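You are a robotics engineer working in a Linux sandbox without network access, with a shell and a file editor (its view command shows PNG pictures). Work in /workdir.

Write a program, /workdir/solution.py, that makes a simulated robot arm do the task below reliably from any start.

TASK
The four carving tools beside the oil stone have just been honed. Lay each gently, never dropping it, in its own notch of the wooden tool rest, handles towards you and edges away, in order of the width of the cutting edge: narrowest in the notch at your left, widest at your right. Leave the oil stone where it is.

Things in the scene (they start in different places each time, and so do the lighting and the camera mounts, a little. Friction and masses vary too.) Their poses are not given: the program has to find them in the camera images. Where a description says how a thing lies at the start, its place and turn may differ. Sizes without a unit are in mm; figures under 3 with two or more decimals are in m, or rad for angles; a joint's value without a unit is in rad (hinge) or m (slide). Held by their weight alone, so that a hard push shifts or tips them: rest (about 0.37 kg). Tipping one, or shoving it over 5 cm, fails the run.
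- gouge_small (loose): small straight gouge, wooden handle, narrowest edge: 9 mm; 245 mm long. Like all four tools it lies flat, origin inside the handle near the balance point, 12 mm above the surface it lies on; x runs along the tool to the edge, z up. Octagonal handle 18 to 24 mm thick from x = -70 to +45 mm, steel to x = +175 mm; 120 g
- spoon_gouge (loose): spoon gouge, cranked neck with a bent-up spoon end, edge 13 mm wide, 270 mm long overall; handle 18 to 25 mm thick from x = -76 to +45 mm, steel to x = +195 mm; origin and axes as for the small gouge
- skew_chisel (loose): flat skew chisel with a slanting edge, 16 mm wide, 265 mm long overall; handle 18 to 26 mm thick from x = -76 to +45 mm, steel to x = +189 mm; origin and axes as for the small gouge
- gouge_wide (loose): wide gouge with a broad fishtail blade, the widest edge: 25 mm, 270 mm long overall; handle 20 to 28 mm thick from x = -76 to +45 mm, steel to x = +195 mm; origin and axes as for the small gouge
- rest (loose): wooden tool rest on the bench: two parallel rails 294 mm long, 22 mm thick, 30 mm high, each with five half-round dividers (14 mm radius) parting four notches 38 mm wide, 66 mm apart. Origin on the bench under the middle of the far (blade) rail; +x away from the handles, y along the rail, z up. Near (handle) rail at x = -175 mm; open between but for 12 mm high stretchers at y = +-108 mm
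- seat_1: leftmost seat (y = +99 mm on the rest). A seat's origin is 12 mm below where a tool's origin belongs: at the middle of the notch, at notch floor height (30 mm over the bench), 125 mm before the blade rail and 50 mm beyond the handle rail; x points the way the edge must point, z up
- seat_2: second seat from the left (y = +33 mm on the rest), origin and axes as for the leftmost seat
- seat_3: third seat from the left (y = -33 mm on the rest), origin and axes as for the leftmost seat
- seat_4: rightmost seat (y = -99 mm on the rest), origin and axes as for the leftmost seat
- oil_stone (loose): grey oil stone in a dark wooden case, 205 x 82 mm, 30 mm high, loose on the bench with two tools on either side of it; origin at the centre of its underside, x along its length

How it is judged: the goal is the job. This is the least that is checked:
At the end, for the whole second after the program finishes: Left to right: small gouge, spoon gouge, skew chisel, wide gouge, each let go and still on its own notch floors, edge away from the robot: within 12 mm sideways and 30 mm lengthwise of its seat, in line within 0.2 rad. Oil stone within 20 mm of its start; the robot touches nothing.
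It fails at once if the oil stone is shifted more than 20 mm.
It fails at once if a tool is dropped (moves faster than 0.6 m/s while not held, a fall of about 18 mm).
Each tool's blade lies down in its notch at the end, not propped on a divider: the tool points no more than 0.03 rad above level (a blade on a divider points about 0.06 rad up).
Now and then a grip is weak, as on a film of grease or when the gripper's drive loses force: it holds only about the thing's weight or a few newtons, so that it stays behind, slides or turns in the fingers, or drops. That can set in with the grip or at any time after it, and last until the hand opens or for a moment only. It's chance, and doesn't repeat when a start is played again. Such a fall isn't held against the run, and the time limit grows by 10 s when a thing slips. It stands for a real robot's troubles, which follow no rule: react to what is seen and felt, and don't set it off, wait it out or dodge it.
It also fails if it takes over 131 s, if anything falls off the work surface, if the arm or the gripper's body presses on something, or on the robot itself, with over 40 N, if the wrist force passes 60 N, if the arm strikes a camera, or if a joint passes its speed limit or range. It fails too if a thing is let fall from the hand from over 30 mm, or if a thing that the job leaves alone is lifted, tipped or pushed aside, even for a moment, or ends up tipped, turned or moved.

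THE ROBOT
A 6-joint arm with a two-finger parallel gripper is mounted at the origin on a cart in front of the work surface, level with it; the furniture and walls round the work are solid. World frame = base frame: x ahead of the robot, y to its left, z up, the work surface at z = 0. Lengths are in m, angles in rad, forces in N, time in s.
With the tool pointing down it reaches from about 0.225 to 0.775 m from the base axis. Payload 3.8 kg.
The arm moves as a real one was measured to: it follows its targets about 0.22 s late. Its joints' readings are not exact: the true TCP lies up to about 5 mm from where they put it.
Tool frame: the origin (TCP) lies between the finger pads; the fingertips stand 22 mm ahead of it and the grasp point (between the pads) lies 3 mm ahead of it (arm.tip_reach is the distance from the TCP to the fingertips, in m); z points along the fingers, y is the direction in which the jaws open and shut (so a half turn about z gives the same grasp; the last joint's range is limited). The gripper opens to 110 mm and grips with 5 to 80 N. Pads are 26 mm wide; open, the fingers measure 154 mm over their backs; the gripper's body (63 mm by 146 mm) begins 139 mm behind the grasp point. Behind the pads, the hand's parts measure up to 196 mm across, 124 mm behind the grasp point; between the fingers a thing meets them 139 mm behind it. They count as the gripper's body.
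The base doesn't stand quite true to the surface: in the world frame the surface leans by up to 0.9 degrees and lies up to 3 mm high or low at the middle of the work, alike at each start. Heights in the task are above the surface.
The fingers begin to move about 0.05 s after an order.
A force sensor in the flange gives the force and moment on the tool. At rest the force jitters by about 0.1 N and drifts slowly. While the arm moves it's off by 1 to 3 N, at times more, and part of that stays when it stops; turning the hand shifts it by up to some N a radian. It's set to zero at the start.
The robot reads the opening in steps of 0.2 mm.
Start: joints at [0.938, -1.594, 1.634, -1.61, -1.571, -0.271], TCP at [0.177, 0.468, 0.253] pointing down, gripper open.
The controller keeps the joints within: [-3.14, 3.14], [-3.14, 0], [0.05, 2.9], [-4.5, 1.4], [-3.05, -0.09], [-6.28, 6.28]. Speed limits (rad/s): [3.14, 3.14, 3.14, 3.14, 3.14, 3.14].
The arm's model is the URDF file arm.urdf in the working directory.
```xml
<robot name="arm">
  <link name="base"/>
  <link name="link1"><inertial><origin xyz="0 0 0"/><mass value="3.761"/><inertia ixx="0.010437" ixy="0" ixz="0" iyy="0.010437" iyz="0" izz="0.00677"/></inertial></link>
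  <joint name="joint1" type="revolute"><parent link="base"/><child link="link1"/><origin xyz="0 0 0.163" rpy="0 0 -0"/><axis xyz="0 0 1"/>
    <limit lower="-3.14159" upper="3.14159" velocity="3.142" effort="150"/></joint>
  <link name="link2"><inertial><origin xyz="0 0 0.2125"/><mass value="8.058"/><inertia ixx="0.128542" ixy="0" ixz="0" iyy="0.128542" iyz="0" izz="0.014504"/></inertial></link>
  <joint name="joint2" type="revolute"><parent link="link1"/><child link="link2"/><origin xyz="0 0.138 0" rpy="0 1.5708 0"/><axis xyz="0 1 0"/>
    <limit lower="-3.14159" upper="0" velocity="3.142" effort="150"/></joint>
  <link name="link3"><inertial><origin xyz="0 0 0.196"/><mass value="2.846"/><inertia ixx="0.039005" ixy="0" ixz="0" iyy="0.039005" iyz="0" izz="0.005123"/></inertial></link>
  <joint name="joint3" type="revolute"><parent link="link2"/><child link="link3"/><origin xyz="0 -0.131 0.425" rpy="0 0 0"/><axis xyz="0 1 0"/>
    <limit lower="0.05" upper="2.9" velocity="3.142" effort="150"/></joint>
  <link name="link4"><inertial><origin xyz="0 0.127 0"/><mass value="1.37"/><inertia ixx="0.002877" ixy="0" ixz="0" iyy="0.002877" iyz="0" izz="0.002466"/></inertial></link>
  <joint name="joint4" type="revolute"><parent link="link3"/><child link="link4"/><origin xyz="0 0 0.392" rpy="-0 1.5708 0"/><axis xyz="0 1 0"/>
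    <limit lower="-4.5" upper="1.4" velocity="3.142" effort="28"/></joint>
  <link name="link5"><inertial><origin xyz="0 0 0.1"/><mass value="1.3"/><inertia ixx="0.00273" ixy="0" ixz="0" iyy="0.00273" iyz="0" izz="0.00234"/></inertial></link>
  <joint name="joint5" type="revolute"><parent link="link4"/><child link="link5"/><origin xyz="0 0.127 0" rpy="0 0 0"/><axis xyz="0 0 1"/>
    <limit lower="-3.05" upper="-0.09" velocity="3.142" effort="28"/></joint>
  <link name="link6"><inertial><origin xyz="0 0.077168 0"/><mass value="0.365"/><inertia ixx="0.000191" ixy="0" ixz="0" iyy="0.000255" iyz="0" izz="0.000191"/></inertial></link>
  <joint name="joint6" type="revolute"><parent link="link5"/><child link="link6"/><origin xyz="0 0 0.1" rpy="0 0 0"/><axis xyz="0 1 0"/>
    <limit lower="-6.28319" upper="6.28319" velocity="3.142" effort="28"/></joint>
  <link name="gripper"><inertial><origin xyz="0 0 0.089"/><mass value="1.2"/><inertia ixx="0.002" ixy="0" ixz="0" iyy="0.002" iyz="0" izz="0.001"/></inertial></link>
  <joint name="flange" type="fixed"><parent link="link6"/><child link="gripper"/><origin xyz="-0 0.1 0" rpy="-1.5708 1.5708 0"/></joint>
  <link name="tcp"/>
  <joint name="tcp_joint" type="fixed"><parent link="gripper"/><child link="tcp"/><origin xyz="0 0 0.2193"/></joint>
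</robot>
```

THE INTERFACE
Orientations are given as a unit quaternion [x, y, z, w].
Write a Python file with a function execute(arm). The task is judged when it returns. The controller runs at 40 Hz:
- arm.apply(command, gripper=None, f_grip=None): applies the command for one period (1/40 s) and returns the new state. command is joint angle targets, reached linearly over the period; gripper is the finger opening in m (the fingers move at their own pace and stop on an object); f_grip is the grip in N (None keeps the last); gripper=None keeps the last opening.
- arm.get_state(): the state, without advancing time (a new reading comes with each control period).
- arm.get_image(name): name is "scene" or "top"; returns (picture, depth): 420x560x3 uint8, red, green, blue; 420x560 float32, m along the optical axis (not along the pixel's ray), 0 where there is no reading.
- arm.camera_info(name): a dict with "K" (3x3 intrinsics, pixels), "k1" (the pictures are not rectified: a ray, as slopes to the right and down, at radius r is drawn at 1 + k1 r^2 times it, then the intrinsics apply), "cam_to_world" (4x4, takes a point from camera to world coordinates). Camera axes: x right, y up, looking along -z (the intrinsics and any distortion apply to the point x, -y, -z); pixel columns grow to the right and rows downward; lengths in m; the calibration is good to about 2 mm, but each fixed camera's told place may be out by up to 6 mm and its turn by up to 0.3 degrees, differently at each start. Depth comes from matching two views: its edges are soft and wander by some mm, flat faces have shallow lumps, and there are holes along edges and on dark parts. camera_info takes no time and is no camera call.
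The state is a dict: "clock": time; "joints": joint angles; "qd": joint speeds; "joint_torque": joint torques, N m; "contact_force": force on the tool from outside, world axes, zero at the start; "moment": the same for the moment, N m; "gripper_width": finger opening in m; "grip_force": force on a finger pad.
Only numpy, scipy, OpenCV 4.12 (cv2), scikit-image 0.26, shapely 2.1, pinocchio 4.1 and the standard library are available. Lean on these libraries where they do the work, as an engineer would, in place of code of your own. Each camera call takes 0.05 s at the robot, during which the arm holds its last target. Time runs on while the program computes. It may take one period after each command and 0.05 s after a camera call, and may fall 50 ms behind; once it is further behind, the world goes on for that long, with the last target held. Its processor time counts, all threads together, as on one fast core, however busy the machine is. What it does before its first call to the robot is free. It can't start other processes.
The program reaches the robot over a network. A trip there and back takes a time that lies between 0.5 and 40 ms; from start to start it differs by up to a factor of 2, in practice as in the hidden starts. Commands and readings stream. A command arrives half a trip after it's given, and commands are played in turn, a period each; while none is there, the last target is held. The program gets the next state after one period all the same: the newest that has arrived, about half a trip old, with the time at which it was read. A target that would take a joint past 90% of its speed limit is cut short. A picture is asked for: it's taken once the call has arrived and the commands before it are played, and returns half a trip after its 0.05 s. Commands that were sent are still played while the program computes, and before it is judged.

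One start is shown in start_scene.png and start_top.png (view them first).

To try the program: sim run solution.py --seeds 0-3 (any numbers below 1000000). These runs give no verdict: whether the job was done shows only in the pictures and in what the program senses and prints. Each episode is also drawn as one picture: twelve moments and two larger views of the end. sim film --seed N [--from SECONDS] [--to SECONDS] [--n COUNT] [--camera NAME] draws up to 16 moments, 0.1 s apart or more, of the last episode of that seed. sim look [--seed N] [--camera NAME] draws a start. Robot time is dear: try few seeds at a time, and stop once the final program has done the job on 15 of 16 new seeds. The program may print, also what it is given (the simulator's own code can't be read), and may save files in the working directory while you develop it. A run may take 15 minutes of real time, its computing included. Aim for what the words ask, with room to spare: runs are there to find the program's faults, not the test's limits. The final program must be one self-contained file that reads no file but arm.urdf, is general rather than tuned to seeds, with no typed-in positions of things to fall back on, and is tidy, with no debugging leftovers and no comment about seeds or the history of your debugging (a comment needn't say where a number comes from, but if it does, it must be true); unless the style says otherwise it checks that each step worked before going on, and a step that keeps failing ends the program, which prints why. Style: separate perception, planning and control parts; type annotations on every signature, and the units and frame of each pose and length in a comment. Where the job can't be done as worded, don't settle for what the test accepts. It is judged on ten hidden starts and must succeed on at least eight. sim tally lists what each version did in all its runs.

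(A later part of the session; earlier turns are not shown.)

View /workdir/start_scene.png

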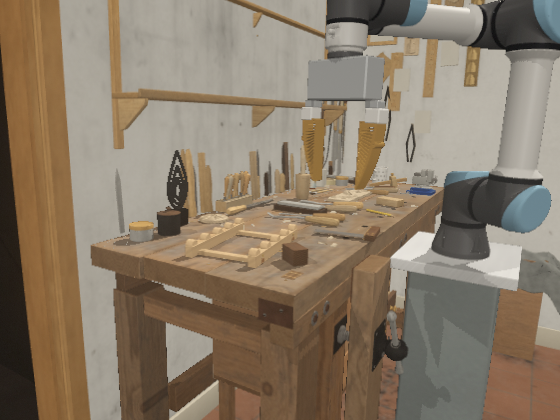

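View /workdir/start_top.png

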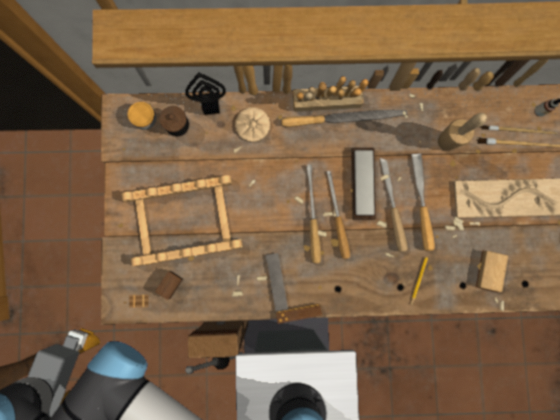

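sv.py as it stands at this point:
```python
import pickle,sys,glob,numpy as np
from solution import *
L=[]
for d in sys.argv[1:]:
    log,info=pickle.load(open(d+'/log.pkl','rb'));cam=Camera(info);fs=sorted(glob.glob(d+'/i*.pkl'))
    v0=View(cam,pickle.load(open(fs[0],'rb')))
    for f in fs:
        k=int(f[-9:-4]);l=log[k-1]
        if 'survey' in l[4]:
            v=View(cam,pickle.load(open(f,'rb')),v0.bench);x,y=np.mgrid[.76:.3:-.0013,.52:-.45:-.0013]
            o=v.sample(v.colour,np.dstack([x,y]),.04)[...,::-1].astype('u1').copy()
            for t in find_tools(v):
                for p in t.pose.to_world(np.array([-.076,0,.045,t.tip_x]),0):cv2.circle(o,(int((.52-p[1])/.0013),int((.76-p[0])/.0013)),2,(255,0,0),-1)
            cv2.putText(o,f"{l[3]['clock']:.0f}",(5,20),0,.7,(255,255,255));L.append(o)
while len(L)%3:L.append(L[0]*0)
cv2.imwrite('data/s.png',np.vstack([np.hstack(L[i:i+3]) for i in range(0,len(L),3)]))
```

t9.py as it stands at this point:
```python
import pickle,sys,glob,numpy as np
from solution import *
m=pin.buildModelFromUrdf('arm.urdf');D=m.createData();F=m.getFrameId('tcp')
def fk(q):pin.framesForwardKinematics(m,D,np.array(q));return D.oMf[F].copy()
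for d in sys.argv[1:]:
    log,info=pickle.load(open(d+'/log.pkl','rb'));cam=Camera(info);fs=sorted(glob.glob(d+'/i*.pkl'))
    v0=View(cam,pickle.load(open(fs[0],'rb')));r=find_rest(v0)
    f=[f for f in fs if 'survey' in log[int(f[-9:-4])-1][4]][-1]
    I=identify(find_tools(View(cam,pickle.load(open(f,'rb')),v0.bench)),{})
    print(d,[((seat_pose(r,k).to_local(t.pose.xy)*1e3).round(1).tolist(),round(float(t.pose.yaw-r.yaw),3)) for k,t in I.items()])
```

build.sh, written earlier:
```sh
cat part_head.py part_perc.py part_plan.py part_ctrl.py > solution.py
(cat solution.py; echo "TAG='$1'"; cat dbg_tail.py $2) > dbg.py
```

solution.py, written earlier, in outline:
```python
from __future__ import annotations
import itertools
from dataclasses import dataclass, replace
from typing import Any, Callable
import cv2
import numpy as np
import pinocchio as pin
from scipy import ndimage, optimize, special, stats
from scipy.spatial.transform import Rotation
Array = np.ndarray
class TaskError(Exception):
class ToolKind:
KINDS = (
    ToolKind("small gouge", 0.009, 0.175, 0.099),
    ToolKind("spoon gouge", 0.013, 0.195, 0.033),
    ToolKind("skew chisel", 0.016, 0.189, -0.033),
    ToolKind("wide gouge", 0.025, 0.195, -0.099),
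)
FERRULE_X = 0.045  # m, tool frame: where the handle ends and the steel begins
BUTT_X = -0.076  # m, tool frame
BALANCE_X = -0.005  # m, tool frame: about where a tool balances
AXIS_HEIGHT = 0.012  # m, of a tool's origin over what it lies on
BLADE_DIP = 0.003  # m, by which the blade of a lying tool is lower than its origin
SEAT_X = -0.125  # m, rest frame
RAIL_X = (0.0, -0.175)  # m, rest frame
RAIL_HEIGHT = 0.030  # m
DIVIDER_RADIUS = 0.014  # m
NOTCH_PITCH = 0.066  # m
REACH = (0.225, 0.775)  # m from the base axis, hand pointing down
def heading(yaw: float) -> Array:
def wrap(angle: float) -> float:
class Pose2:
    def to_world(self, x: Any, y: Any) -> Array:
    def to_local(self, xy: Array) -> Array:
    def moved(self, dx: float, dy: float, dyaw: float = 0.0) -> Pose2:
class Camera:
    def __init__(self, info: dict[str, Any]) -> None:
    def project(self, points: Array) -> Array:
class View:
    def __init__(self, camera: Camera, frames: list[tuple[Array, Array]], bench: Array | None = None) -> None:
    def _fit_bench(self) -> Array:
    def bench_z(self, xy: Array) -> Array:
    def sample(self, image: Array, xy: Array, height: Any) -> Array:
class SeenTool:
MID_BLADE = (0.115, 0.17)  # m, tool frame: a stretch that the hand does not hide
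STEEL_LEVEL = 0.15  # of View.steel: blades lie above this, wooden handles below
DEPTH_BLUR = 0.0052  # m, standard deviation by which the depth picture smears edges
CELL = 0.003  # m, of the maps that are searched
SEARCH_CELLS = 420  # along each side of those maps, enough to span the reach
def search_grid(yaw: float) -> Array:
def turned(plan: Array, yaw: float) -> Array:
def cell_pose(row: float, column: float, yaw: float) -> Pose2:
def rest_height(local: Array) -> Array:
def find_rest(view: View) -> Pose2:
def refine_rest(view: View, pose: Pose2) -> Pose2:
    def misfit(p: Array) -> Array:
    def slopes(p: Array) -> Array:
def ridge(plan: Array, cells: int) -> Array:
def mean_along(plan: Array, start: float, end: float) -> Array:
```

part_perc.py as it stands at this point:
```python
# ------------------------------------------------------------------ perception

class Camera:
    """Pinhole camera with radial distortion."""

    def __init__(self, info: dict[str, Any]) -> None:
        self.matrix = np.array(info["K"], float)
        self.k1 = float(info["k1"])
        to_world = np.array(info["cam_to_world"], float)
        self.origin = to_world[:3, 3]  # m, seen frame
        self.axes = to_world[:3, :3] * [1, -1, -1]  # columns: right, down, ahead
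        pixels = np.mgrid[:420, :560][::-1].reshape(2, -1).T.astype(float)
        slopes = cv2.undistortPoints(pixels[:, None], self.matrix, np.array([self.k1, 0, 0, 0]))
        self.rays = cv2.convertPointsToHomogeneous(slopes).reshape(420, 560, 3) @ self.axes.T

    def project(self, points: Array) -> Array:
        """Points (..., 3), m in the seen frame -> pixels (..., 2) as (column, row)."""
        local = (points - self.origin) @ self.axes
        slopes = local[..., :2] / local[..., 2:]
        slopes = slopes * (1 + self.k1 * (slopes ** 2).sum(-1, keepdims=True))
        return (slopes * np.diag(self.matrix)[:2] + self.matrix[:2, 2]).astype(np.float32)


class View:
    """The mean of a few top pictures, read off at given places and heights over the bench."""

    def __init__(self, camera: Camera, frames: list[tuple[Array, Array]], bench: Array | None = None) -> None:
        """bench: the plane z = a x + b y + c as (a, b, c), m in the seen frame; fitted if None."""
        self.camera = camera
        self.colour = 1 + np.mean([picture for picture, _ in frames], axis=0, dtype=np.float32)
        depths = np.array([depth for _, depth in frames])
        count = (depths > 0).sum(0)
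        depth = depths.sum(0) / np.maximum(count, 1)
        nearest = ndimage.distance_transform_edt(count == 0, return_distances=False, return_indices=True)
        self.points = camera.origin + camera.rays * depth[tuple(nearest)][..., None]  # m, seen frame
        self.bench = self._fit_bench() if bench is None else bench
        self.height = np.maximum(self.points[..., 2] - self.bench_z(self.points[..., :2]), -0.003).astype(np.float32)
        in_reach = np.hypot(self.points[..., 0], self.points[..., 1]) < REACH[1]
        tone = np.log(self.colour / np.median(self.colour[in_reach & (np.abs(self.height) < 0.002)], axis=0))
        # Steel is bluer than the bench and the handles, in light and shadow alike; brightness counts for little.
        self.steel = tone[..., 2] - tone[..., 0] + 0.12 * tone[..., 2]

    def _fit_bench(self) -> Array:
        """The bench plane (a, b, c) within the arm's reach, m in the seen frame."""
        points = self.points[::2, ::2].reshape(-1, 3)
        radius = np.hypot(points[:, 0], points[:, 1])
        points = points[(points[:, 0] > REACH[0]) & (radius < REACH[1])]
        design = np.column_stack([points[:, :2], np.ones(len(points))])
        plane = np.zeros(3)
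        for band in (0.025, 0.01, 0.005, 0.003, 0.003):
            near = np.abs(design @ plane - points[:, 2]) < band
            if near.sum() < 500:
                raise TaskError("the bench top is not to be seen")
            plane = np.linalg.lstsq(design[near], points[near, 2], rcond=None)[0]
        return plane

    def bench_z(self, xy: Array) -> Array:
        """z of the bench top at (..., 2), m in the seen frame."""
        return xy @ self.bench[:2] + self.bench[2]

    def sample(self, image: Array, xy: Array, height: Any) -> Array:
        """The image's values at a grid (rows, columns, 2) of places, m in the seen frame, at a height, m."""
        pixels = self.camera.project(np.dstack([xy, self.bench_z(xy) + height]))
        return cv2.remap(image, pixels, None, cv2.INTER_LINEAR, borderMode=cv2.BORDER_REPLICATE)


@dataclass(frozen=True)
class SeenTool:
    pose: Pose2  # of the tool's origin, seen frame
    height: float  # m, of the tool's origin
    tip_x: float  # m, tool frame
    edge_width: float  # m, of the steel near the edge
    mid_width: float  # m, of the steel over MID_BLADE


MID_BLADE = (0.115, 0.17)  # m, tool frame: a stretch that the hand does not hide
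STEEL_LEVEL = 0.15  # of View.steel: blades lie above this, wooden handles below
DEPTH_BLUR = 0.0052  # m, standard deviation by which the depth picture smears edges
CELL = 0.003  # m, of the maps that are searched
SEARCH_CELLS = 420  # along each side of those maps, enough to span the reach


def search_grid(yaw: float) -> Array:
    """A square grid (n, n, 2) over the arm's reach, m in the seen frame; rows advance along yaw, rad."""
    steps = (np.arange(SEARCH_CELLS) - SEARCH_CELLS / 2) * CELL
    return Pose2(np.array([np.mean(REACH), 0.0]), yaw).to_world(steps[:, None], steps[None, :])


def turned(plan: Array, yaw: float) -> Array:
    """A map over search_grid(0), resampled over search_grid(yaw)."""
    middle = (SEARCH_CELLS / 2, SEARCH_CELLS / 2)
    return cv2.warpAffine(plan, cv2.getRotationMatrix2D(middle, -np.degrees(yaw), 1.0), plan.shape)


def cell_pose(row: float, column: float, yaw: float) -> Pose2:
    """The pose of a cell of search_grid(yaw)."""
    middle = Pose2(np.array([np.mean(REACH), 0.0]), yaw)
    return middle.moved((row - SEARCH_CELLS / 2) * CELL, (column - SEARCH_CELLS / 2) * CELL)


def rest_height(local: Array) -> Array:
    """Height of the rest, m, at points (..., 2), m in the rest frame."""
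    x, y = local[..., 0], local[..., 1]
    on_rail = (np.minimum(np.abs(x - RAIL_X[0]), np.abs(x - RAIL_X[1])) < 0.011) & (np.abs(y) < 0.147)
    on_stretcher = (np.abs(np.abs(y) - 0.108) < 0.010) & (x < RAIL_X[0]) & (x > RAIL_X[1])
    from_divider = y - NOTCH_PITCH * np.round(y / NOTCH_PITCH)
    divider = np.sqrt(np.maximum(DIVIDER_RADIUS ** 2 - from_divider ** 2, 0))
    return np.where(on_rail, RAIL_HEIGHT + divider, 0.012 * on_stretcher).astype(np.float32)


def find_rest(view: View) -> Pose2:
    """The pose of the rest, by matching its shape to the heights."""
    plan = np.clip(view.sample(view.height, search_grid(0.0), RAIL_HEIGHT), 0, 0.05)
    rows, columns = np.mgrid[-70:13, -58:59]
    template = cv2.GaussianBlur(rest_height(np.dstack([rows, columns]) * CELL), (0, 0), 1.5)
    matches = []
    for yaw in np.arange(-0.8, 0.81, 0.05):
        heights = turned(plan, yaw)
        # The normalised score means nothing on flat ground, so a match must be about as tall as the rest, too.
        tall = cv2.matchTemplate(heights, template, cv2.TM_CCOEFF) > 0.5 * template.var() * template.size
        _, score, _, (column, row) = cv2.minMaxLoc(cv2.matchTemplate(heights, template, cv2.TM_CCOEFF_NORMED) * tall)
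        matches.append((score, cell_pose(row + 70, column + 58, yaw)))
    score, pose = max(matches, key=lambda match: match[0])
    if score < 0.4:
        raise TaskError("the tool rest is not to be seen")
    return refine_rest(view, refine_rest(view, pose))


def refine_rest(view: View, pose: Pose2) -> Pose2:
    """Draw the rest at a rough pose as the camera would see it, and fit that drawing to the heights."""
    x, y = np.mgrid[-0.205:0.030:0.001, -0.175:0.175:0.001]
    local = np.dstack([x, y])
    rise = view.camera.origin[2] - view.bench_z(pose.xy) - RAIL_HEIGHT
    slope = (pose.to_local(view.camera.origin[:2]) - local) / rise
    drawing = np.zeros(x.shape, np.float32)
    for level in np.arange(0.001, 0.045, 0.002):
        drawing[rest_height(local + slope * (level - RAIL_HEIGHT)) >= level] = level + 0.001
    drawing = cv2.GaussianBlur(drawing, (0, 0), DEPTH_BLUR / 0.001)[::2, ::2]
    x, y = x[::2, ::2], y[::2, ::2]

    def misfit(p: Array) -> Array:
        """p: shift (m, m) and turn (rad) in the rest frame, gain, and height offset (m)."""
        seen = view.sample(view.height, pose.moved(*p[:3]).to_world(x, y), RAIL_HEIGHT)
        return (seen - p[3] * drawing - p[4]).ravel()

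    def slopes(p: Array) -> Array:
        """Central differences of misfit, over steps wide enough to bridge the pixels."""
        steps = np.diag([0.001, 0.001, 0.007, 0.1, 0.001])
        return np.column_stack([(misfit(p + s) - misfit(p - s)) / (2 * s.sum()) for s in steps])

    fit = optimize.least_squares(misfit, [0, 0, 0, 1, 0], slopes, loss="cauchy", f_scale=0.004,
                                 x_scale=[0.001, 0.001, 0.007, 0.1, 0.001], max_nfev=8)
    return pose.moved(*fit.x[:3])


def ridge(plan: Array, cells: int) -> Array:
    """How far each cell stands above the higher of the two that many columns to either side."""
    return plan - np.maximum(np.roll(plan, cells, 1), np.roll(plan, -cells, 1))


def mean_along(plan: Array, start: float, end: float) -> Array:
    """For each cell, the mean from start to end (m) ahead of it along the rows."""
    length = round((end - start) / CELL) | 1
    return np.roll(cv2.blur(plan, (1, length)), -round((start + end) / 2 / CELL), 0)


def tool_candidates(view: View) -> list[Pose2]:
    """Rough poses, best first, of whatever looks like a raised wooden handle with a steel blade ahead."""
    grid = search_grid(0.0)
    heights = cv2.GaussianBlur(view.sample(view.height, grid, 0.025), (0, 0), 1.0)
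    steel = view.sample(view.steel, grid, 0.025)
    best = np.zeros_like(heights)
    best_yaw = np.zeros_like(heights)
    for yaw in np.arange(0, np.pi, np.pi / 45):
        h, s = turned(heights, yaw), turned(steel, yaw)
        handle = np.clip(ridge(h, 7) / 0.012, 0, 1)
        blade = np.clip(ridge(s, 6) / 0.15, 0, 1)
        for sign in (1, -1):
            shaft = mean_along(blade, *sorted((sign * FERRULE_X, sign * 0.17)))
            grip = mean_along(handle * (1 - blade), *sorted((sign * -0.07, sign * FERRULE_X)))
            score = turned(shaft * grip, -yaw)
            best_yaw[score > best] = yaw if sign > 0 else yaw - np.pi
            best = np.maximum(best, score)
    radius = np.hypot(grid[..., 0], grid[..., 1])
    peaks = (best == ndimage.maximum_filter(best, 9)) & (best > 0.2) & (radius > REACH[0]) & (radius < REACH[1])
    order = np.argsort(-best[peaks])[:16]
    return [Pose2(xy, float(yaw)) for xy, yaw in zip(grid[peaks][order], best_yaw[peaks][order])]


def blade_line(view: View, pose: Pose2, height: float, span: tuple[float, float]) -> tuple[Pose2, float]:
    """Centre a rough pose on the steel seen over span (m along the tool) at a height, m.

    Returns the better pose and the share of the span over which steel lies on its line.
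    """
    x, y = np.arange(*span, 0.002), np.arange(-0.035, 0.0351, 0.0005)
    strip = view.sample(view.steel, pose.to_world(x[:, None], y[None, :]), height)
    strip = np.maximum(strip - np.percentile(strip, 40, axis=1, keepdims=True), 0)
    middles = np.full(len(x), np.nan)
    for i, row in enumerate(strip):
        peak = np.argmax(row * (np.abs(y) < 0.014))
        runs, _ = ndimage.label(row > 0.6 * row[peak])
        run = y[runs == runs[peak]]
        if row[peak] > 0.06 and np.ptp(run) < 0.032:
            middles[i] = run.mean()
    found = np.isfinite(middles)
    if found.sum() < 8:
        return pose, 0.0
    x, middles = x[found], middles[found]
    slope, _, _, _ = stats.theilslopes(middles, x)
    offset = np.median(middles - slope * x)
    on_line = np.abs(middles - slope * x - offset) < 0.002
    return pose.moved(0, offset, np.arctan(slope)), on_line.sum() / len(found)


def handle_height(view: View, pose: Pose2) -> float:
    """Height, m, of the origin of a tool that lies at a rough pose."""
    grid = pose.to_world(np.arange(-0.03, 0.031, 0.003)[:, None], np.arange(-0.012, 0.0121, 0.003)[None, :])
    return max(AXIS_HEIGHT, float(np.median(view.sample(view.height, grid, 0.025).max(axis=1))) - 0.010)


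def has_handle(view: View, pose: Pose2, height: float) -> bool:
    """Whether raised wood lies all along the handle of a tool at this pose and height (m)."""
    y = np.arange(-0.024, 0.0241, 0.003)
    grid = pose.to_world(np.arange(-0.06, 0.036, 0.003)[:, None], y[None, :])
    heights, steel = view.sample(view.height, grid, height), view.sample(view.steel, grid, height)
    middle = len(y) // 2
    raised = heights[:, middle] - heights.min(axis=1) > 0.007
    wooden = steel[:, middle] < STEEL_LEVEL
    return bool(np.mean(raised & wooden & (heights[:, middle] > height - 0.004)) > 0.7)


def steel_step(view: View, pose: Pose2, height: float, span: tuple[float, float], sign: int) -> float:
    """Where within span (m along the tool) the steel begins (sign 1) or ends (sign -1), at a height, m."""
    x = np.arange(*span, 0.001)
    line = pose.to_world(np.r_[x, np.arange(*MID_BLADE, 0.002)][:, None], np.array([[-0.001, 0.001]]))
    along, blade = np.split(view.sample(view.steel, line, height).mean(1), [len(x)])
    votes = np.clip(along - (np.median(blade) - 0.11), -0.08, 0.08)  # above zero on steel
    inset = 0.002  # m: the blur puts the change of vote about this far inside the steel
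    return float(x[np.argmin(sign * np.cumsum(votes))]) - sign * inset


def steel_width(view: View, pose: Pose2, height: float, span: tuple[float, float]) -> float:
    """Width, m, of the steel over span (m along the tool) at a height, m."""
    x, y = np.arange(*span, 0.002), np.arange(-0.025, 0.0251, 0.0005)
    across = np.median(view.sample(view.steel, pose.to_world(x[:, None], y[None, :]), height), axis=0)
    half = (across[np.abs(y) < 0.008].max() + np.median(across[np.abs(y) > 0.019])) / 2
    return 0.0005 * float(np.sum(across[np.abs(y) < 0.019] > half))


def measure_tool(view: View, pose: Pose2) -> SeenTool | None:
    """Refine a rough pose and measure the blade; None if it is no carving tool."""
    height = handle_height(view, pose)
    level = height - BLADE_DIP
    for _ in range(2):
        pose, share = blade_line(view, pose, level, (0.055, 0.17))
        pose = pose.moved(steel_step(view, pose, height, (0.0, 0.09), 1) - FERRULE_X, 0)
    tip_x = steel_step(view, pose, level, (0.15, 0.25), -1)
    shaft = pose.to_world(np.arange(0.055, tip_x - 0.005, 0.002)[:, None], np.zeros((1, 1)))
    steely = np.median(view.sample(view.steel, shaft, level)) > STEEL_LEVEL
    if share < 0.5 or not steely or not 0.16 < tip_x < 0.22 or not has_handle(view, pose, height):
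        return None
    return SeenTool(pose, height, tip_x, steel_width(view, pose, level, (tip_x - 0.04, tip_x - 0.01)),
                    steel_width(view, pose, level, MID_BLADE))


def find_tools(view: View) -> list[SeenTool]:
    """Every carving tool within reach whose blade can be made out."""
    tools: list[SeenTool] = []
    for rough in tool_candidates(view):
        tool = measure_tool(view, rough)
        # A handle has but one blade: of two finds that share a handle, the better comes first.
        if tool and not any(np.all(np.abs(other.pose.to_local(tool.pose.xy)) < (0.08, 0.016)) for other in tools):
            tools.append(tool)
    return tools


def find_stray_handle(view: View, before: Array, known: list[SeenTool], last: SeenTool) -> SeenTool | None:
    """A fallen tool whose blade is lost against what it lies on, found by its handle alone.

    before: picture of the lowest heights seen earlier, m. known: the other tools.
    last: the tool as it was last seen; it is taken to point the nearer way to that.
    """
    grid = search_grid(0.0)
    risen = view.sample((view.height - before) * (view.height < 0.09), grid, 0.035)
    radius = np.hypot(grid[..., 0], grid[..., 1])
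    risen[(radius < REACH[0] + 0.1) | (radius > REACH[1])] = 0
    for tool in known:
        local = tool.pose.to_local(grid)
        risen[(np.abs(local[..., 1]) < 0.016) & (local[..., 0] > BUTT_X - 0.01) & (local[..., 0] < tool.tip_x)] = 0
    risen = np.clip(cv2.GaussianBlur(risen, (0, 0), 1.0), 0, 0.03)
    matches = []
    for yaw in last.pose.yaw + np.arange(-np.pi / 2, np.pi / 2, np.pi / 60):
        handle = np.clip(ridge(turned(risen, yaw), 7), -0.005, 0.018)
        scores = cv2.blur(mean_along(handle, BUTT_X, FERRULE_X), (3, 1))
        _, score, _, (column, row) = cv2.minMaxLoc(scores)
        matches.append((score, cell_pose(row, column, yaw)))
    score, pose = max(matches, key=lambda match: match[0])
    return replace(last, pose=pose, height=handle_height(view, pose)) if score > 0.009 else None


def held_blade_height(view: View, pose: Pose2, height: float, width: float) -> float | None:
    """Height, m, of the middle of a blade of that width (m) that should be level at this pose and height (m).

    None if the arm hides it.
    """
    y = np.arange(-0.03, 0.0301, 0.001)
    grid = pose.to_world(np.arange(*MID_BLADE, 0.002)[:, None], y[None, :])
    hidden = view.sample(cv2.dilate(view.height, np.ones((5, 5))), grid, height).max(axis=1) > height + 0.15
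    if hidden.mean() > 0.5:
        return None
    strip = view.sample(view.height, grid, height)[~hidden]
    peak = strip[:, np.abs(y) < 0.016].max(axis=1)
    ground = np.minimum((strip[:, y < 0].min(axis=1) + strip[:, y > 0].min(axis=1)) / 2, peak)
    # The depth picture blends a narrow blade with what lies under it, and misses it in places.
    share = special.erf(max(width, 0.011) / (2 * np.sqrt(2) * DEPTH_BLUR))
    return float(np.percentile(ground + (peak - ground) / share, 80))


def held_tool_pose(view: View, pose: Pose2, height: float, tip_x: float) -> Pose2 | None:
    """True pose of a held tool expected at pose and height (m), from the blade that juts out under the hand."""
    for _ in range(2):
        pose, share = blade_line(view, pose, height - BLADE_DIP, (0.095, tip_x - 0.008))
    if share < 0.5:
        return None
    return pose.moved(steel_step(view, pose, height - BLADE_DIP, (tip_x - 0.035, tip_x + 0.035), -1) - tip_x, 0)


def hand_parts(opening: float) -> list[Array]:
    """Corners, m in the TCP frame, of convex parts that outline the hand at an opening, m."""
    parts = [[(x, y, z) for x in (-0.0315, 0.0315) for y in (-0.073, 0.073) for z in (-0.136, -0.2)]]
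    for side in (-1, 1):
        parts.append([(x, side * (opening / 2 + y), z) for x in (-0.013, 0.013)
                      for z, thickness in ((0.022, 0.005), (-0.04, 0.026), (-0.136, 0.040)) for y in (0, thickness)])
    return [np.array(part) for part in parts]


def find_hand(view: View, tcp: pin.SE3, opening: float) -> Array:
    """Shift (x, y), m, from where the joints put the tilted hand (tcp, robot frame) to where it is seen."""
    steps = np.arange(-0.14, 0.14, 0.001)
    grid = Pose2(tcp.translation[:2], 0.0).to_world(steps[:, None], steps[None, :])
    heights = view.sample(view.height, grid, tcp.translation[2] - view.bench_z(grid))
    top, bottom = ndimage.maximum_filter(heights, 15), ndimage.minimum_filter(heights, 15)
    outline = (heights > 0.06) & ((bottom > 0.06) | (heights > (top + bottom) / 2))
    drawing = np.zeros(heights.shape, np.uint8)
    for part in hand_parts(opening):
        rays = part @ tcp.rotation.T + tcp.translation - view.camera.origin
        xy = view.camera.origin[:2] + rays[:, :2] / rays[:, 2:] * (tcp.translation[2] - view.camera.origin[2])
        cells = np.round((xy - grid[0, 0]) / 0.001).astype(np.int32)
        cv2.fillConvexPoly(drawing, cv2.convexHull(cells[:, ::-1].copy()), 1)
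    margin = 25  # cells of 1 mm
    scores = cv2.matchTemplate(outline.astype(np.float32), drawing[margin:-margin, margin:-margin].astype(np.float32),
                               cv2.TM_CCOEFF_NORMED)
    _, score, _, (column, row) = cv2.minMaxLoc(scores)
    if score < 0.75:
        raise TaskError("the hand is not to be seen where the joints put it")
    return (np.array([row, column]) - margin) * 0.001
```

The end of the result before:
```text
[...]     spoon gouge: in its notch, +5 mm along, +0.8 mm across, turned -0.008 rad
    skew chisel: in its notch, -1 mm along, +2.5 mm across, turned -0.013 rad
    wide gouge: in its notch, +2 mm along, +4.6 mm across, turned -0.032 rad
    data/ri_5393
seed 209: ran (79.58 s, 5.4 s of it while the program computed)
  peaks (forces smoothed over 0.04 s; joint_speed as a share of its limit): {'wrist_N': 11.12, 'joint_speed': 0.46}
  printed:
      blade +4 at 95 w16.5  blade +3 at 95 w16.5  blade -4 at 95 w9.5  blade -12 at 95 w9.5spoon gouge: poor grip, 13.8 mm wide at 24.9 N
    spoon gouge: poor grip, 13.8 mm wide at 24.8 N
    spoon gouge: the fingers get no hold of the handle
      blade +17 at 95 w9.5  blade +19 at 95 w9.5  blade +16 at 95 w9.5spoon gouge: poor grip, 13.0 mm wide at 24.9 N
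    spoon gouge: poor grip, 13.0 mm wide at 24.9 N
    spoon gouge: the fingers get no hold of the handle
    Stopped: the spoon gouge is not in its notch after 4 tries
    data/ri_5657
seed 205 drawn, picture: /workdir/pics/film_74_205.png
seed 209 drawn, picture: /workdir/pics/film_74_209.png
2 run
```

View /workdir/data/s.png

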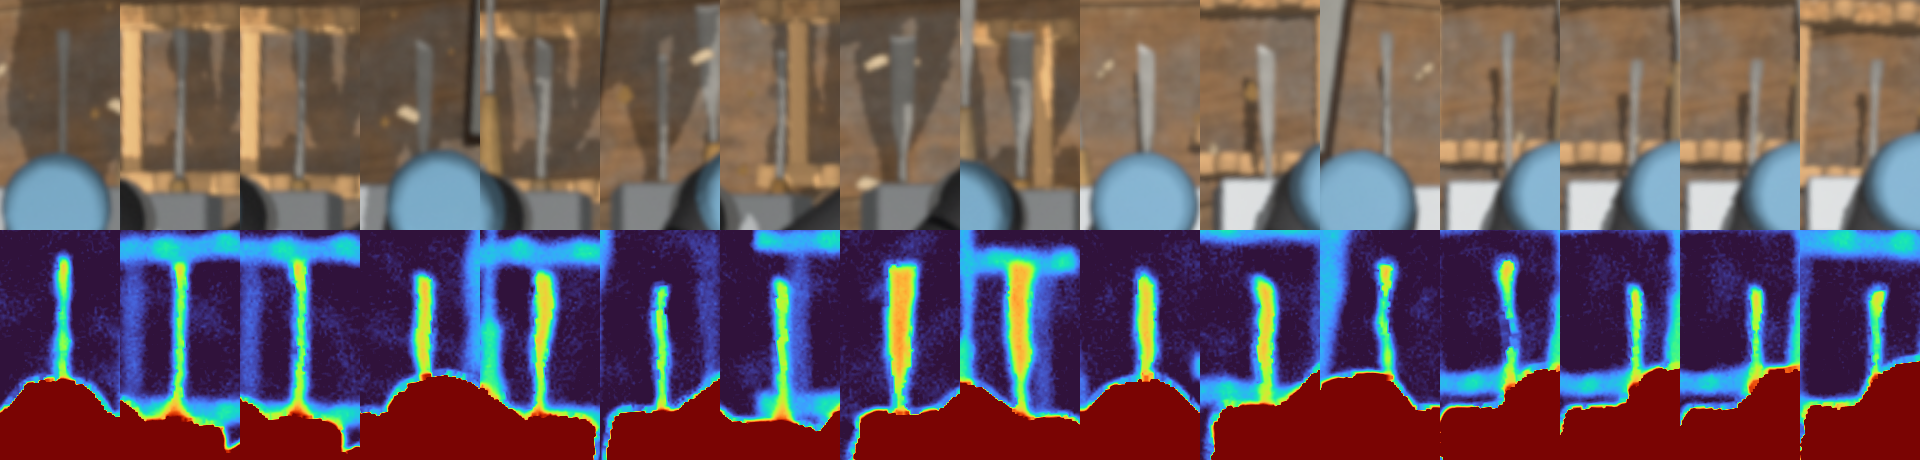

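```bash
cd /workdir; sed -i 's/\.0013/.001/g; s/\[.76:.3:-.001,.52:-.45:-.001\]/[.86:.36:-.001,.4:-.3:-.001]/; s/(.52-p/(.4-p/; s/(.76-p/(.86-p/' sv.py; python3 sv.py data/ri_*
```

View /workdir/data/s.png

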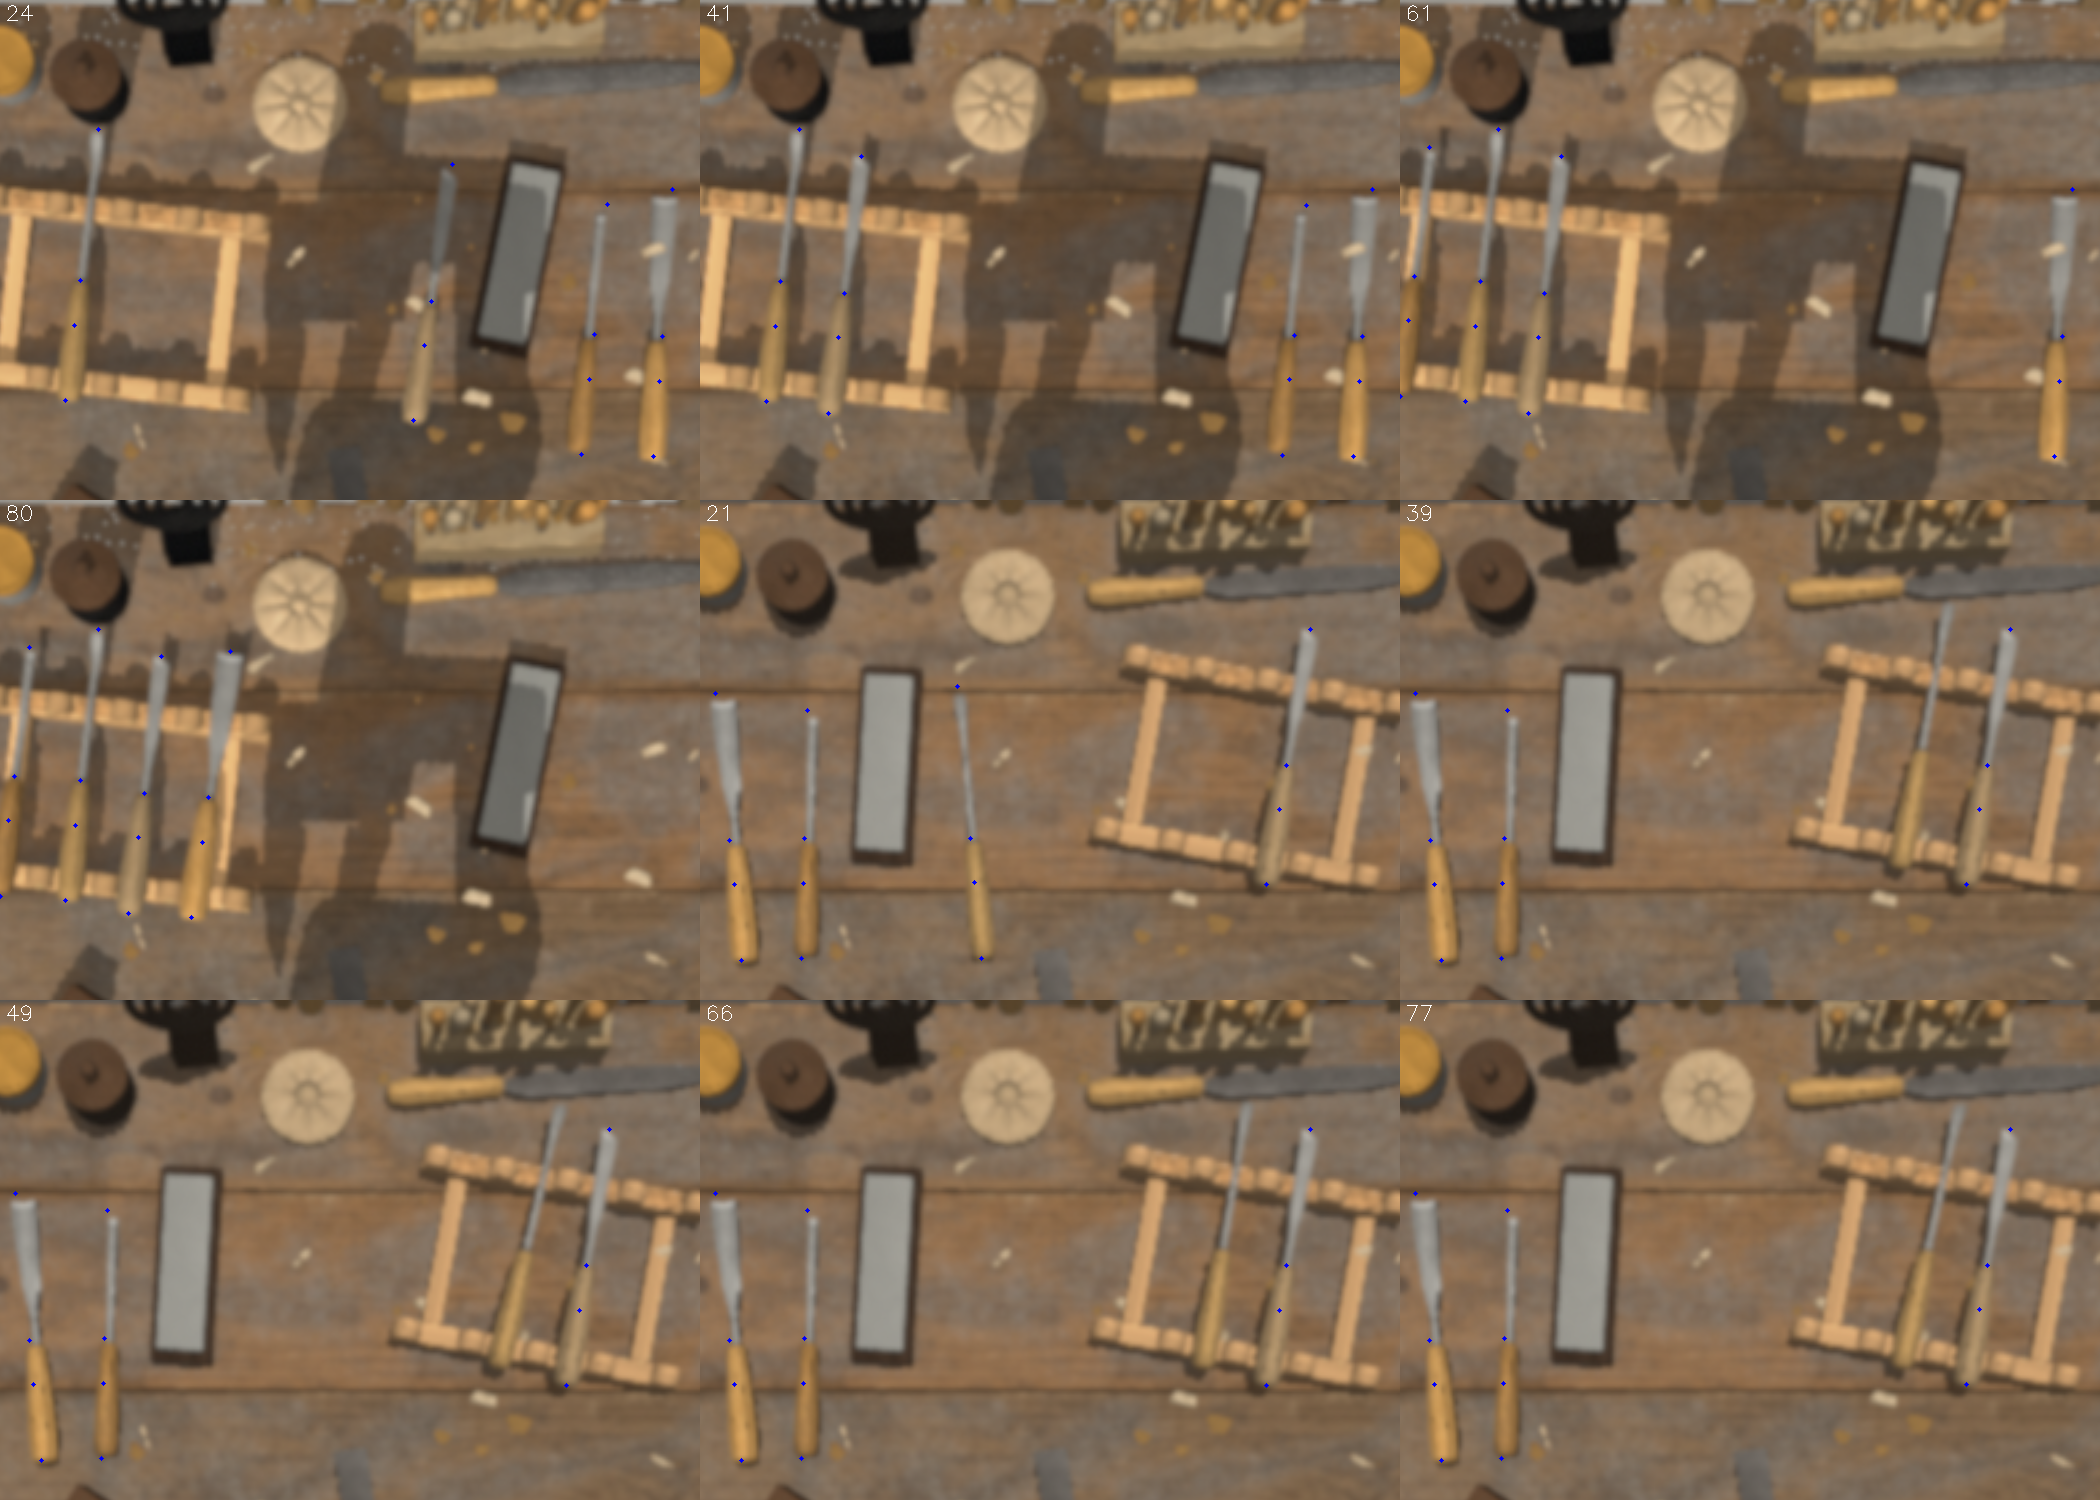

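```bash
cd /workdir; python3 t9.py data/r[abce]_* data/ri_5393; python3 - <<'E'
def sub(s,a,b):
    assert s.count(a)==1,(a,s.count(a)); return s.replace(a,b)
def between(s,a,b,new):
    i=s.index(a);j=s.index(b,i);return s[:i]+new+s[j:]
s=open('part_perc.py').read()
s=sub(s,"def blade_line",'''def blade_middle(y: Array, steel: Array) -> float:
    """Middle, m, of the blade in a cut across it (steel values at places y, m); NaN if there is none."""
    peak = np.argmax(np.where(np.abs(y) < 0.014, steel, -np.inf))
    contrast = steel[peak] - np.percentile(steel, 40)
    runs, _ = ndimage.label(steel > steel[peak] - 0.4 * contrast)
    run = y[runs == runs[peak]]
    if contrast < 0.06 or np.ptp(run) > 0.032:
        return np.nan
    # Each edge lies half way between the steel and what is seen on that side of it.
    edges = []
    for rough, outward in ((run[0], -1), (run[-1], 1)):
        places = rough + outward * np.linspace(-0.004, 0.006, 21)
        values = np.minimum.accumulate(np.interp(places, y, steel))
        edges.append(np.interp(-(values[0] + values[-1]) / 2, -values, places))
    return float(np.mean(edges))


def blade_line''')
s=between(s,"    strip = np.maximum(strip - np.percentile","    found = np.isfinite","    middles = np.array([blade_middle(y, cut) for cut in strip])\n")
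s=between(s,"    line = pose.to_world(np.r_[x","    inset =",'''    line = pose.to_world(np.r_[x, np.arange(*MID_BLADE, 0.002)][:, None], np.array([[0.0, -0.021, 0.021]]))
    cuts, blade = np.split(view.sample(view.steel, line, height), [len(x)])
    # A blade is as steely as its middle part and, unlike steel that lies across it, steelier than a flank.
    level = np.maximum(np.median(blade[:, 0]) - 0.11, cuts[:, 1:].min(axis=1) + 0.06)
    votes = np.clip(cuts[:, 0] - level, -0.08, 0.08)
''')
s=sub(s," or not 0.16 < tip_x < 0.22","")
s=sub(s,"""    matches = []
    for yaw in last.pose.yaw""","""    wooden = (view.sample(view.steel, grid, 0.035) < STEEL_LEVEL).astype(np.float32)
    matches = []
    for yaw in last.pose.yaw""")
s=sub(s,"-0.005, 0.018)","-0.005, 0.018) * turned(wooden, yaw)")
s=sub(s,'"""Every carving tool within reach whose blade can be made out."""','"""Every wooden-handled steel tool within reach whose blade can be made out."""')
s=sub(s,"None if it is no carving tool.","None unless it is a handle with a blade.")
open('part_perc.py','w').write(s)
E
sh build.sh j hook.py; echo; python3 t9.py data/r[abce]_* data/ri_*; python3 t8.py
cat > t10.py <<'E'
import pickle,sys,glob,numpy as np,time
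from solution import *
E=[]
for d in sys.argv[1:]:
    log,info=pickle.load(open(d+'/log.pkl','rb'));cam=Camera(info);fs=sorted(glob.glob(d+'/i*.pkl'))
    v0=View(cam,pickle.load(open(fs[0],'rb')));I0=identify(find_tools(v0),{});n=[]
    for f in fs:
        if 'survey' not in log[int(f[-9:-4])-1][4]:continue
        v=View(cam,pickle.load(open(f,'rb')),v0.bench);t=time.time();I=identify(find_tools(v),{});n.append(len(I));t=time.time()-t
        for k in KINDS:
            o=[I[q] for q in I if q!=k]
            if k not in I:
                s=find_stray_handle(v,v0.height,o,I0[k]);print('stray',d,k.name,s and (s.pose,s.height))
            elif I[k].height>.03 and f==fs[-1]:
                s=find_stray_handle(v,v0.height,o,I0[k]);E.append([*(I[k].pose.to_local(s.pose.xy)*1e3),s.pose.yaw-I[k].pose.yaw])
    print(d,n,round(t,2))
print(np.min(E,0),np.mean(E,0),np.max(E,0))
E
python3 t10.py data/r[abcei]_*
```

```text
data/ra_6078 [([0.3, -1.8], 0.011), ([-1.9, -0.4], 0.002), ([-1.6, 0.2], 0.008), ([0.8, 0.8], 0.001)]
data/ra_6125 [([0.6, -0.6], 0.006), ([-0.5, -1.0], -0.001), ([-0.2, -0.5], 0.006), ([1.8, -0.3], 0.001)]
data/rb_6667 [([-1.3, 0.1], -0.006), ([-3.5, 0.9], 0.04), ([-0.4, -0.9], 0.002), ([-0.2, 2.7], -0.014)]
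data/rb_6714 [([-8.6, -1.6], -0.029), ([1.4, -2.9], 0.017), ([1.1, -0.1], 0.005), ([2.5, -2.3], 0.005)]
data/rc_7739 [([1.9, -1.7], 0.01), ([0.1, -0.8], 0.01), ([2.8, -0.6], 0.017), ([1.8, -2.4], 0.019)]
data/re_5405 [([0.8, -0.5], 0.001), ([-1.0, -0.9], -0.001), ([-0.5, -0.1], -0.001), ([2.8, 2.8], -0.012)]
data/ri_5393 [([1.6, 1.1], -0.008), ([4.5, 0.8], -0.008), ([-0.8, 2.5], -0.013), ([2.2, 4.6], -0.032)]

data/ra_6078 [([0.3, -1.3], 0.007), ([-2.0, -1.0], 0.007), ([-1.6, 0.5], 0.006), ([-0.2, 0.9], 0.002)]
data/ra_6125 [([0.6, -0.8], 0.008), ([-0.5, -0.7], -0.004), ([-0.2, -0.1], 0.003), ([0.8, -0.9], 0.004)]
data/rb_6667 [([-1.3, -0.7], -0.002), ([-3.5, 0.9], 0.038), ([-0.4, -1.0], 0.003), ([-0.3, 1.1], -0.001)]
data/rb_6714 [([-8.5, -2.1], -0.026), ([1.4, -2.8], 0.018), ([0.1, 0.4], 0.003), ([1.5, -2.1], 0.004)]
data/rc_7739 [([1.9, -0.8], 0.005), ([0.1, -0.5], 0.009), ([1.8, -0.4], 0.015), ([1.8, -2.6], 0.021)]
data/re_5405 [([0.9, -1.0], 0.005), ([-1.0, -0.3], -0.006), ([-0.5, -0.5], 0.0), ([2.8, 2.5], -0.01)]
data/ri_5393 [([1.6, 0.7], -0.005), ([3.5, 1.0], -0.009), ([-0.9, 2.1], -0.01), ([2.2, 4.3], -0.031)]
data/ri_5657 [([-159.3, 322.1], 0.15), ([1.8, -4.9], -0.034), ([-2.2, -1.2], 0.001), ([-174.4, 586.5], 0.273)]
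10 5 4 [(array([0.43, 0.47]), np.float64(-0.0), 0.196, 0.012), (array([0.46, 0.17]), np.float64(0.1), 0.193, 0.025500000000000002), (array([0.43, 0.4 ]), np.float64(-0.0), 0.185, 0.017), (array([ 0.78, -0.05]), np.float64(-1.5), 0.251, 0.0305), (array([0.45, 0.24]), np.float64(0.0), 0.175, 0.01)]
19 5 4 [(array([ 0.52, -0.1 ]), np.float64(-0.0), 0.191, 0.0265), (array([ 0.52, -0.26]), np.float64(0.1), 0.196, 0.0135), (array([ 0.77, -0.06]), np.float64(-1.5), 0.251, 0.0305), (array([ 0.52, -0.03]), np.float64(0.1), 0.172, 0.012), (array([ 0.51, -0.33]), np.float64(0.1), 0.184, 0.0205)]
44 5 4 [(array([ 0.51, -0.23]), np.float64(0.0), 0.198, 0.0125), (array([ 0.78, -0.06]), np.float64(-1.5), 0.251, 0.026000000000000002), (array([ 0.5 , -0.29]), np.float64(-0.1), 0.174, 0.0115), (array([0.52, 0.02]), np.float64(-0.1), 0.194, 0.026000000000000002), (array([ 0.52, -0.05]), np.float64(-0.0), 0.183, 0.018000000000000002)]
small gouge
[171.     9.     9.5   12.     0.37  -0.45   0.26   0.91   0.44  -0.36  -0.19  -0.26  52.  ]
[175.    13.5   13.5   13.09   0.43  -0.37   0.57   1.     0.54   0.39   0.17   6.09  52.  ]
spoon gouge
[195.     9.5    8.5   12.     0.36  -0.29   0.26   0.97   0.42  -0.37  -0.19   1.17  52.  ]
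[202.    15.    12.    15.32   0.41  -0.15   0.48   1.     0.55   0.47   0.22   7.31  52.  ]
skew chisel
[180.    16.    15.5   12.     0.39  -0.08   0.3    0.95   0.43  -0.39  -0.16  -0.15  52.  ]
[185.    20.5   19.5   16.15   0.45  -0.     0.6    1.     0.53   0.48   0.2    5.37  52.  ]
wide gouge
[191.    24.    22.    12.     0.39  -0.41   0.3    0.86   0.43  -0.32  -0.17   0.42  52.  ]
[196.    28.5   26.5   17.21   0.45  -0.23   0.57   1.     0.54   0.46   0.18   8.57  52.  ]
[ 0.57711231 -0.28280433 -0.17989394] [0.69942443 0.331289   0.16736943]
data/ra_6078 [4, 4, 4, 4] 0.48
data/ra_6125 [4, 4, 4, 4, 4] 0.49
stray data/rb_6667 wide gouge (Pose2(xy=array([ 0.55408094, -0.14891693]), yaw=np.float64(0.020613271239799946)), 0.045297762155532835)
data/rb_6667 [3, 4, 4, 4, 4] 0.51
stray data/rb_6714 small gouge (Pose2(xy=array([0.52091736, 0.30264908]), yaw=np.float64(-0.01953994283298721)), 0.039982838332653044)
stray data/rb_6714 spoon gouge (Pose2(xy=array([ 0.51861456, -0.15374816]), yaw=np.float64(-0.03510950869395835)), 0.04128272622823715)
data/rb_6714 [3, 4, 4, 3, 4, 4] 0.41
data/rc_7739 [4, 4, 4, 4, 4, 4, 4] 0.45
data/re_5405 [4, 4, 4, 4] 0.53
data/ri_5393 [4, 4, 4, 4] 0.41
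data/ri_5657 [4, 4, 4, 4, 4] 0.52
[-4.40299154 -4.06342998 -0.0950567 ] [-0.38127113  0.23282319 -0.00907464] [4.30789245 4.84618842 0.07329558]
```

```bash
cd /workdir; cat > t11.py <<'E'
import pickle,sys,glob,numpy as np
from solution import *
m=pin.buildModelFromUrdf('arm.urdf');D=m.createData();F=m.getFrameId('tcp')
def fk(q):pin.framesForwardKinematics(m,D,np.array(q));return D.oMf[F].copy()
P=lambda T:Pose2(T.translation[:2],np.arctan2(-T.rotation[1,0],-T.rotation[0,0]))
E=[]
for d in sys.argv[1:]:
    log,info=pickle.load(open(d+'/log.pkl','rb'));cam=Camera(info);fs=sorted(glob.glob(d+'/i*.pkl'))
    v0=View(cam,pickle.load(open(fs[0],'rb')));I0=identify(find_tools(v0),{})
    for f,g in zip(fs,fs[1:]):
        k=int(f[-9:-4]);k2=int(g[-9:-4])
        if 'align' in log[k-1][4] and 'survey' in log[k2-1][4]:
            T=fk(log[k-1][3]['joints']);a=P(T);b=P(fk([l for l in log[k:k2] if 'release' in l[4]][0][3]['joints']))
            I=identify(find_tools(View(cam,pickle.load(open(g,'rb')),v0.bench)),{});kind=min(I,key=lambda q:np.linalg.norm(I[q].pose.xy-b.xy));t=I[kind].pose
            back=lambda p:Pose2(a.to_world(*b.to_local(p.xy)),p.yaw-b.yaw+a.yaw);t=back(t)
            s=held_tool_pose(View(cam,pickle.load(open(f,'rb')),v0.bench),Pose2(t.xy,a.yaw),.095 if T.translation[2]>.09 else .072,I0[kind].tip_x)
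            E.append([s.to_local(t.to_world(-.05,0))[1]*1e3,s.to_local(t.to_world(.125,0))[1]*1e3]);print(kind.name[:5],np.round(E[-1],1),end=' ')
    print(d)
print(np.sqrt(np.mean(np.square(E),0)))
E
python3 t11.py data/r[abcei]_*
python3 - <<'E'
def sub(s,a,b):
    assert s.count(a)==1,(a,s.count(a)); return s.replace(a,b)
def between(s,a,b,new):
    i=s.index(a);j=s.index(b,i);return s[:i]+new+s[j:]
s=open('part_perc.py').read()
s=sub(s,"""

@dataclass(frozen=True)
class SeenTool""",'''
    def unhidden(self, xy: Array, height: float) -> Array:
        """Which rows of a grid of places (m, seen frame) at a height (m) the arm does not come between."""
        return self.sample(cv2.dilate(self.height, np.ones((5, 5))), xy, height).max(axis=1) < height + 0.1


@dataclass(frozen=True)
class SeenTool''')
s=between(s,"    hidden = view.sample(cv2.dilate","    peak = strip","""    shown = view.unhidden(grid, height)
    if shown.mean() < 0.5:
        return None
    strip = view.sample(view.height, grid, height)[shown]
""")
s=sub(s,"""    for _ in range(2):
        pose, share = blade_line(view, pose, height - BLADE_DIP, (0.095, tip_x - 0.008))
""","""    x = np.arange(FERRULE_X + 0.01, MID_BLADE[0], 0.002)
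    shown = view.unhidden(pose.to_world(x[:, None], np.linspace(-0.016, 0.016, 9)[None, :]), height)
    start = x[~shown].max(initial=x[0])
    for _ in range(2):
        pose, share = blade_line(view, pose, height - BLADE_DIP, (start, tip_x - 0.008))
""")
open('part_perc.py','w').write(s)
E
sh build.sh j hook.py; python3 t11.py data/r[abcei]_*
```

```text
wide  [2.5 0.9] small [-1.4 -0.7] spoon [ 0.7 -0.3] skew  [-1.4  0.6] data/ra_6078
skew  [0.5 0.4] small [-0.7 -0.3] wide  [ 0.9 -0.7] spoon [ 0.5 -1. ] data/ra_6125
wide  [1.2 0.8] skew  [ 0.2 -0.3] small [-1.  -1.4] data/rb_6667
small [ 2.1 -3.5] spoon [-2.7  0.3] wide  [-1.   1.1] skew  [-0.9  1. ] data/rb_6714
skew  [-2.8  0.9] small [-2.3 -0.1] wide  [-6.2 -0.6] spoon [-1.   0.4] data/rc_7739
spoon [ 1.  -1.3] skew  [ 0.5 -0.4] wide  [ 2.3 -0.2] small [-3.3 -0.7] data/re_5405
spoon [ 2.4 -0. ] skew  [2.1 0.3] small [1.8 0.3] wide  [7.2 0.5] data/ri_5393
skew  [ 0.2 -0.4] spoon [-0.2 -0.2] spoon [-0.6 -0.4] data/ri_5657
[2.34588607 0.91779798]
wide  [4.1 1.1] small [-1.4 -0.7] spoon [ 0.8 -0.3] skew  [-0.4  0.7] data/ra_6078
skew  [0.5 0.3] small [-1.2 -0.3] wide  [ 0.3 -0.8] spoon [ 0.7 -1. ] data/ra_6125
wide  [0.8 0.8] skew  [-0.7 -0.3] small [-2.3 -1.5] data/rb_6667
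small [-3.2 -4.2] spoon [-2.6  0.3] wide  [0.4 1.3] skew  [-0.9  1. ] data/rb_6714
skew  [-0.3  1.2] small [-2.7 -0.1] wide  [-0.2  0.3] spoon [-1.   0.4] data/rc_7739
spoon [ 0.3 -1.4] skew  [-0.3 -0.5] wide  [ 0.9 -0.3] small [-3.6 -0.7] data/re_5405
spoon [-0.  -0.3] skew  [-1.4 -0.1] small [-1.4 -0. ] wide  [4.2 0.2] data/ri_5393
skew  [ 1.1 -0.4] spoon [-0.4 -0.1] spoon [-1.3 -0.4] data/ri_5657
[1.7701724  1.04800932]
```

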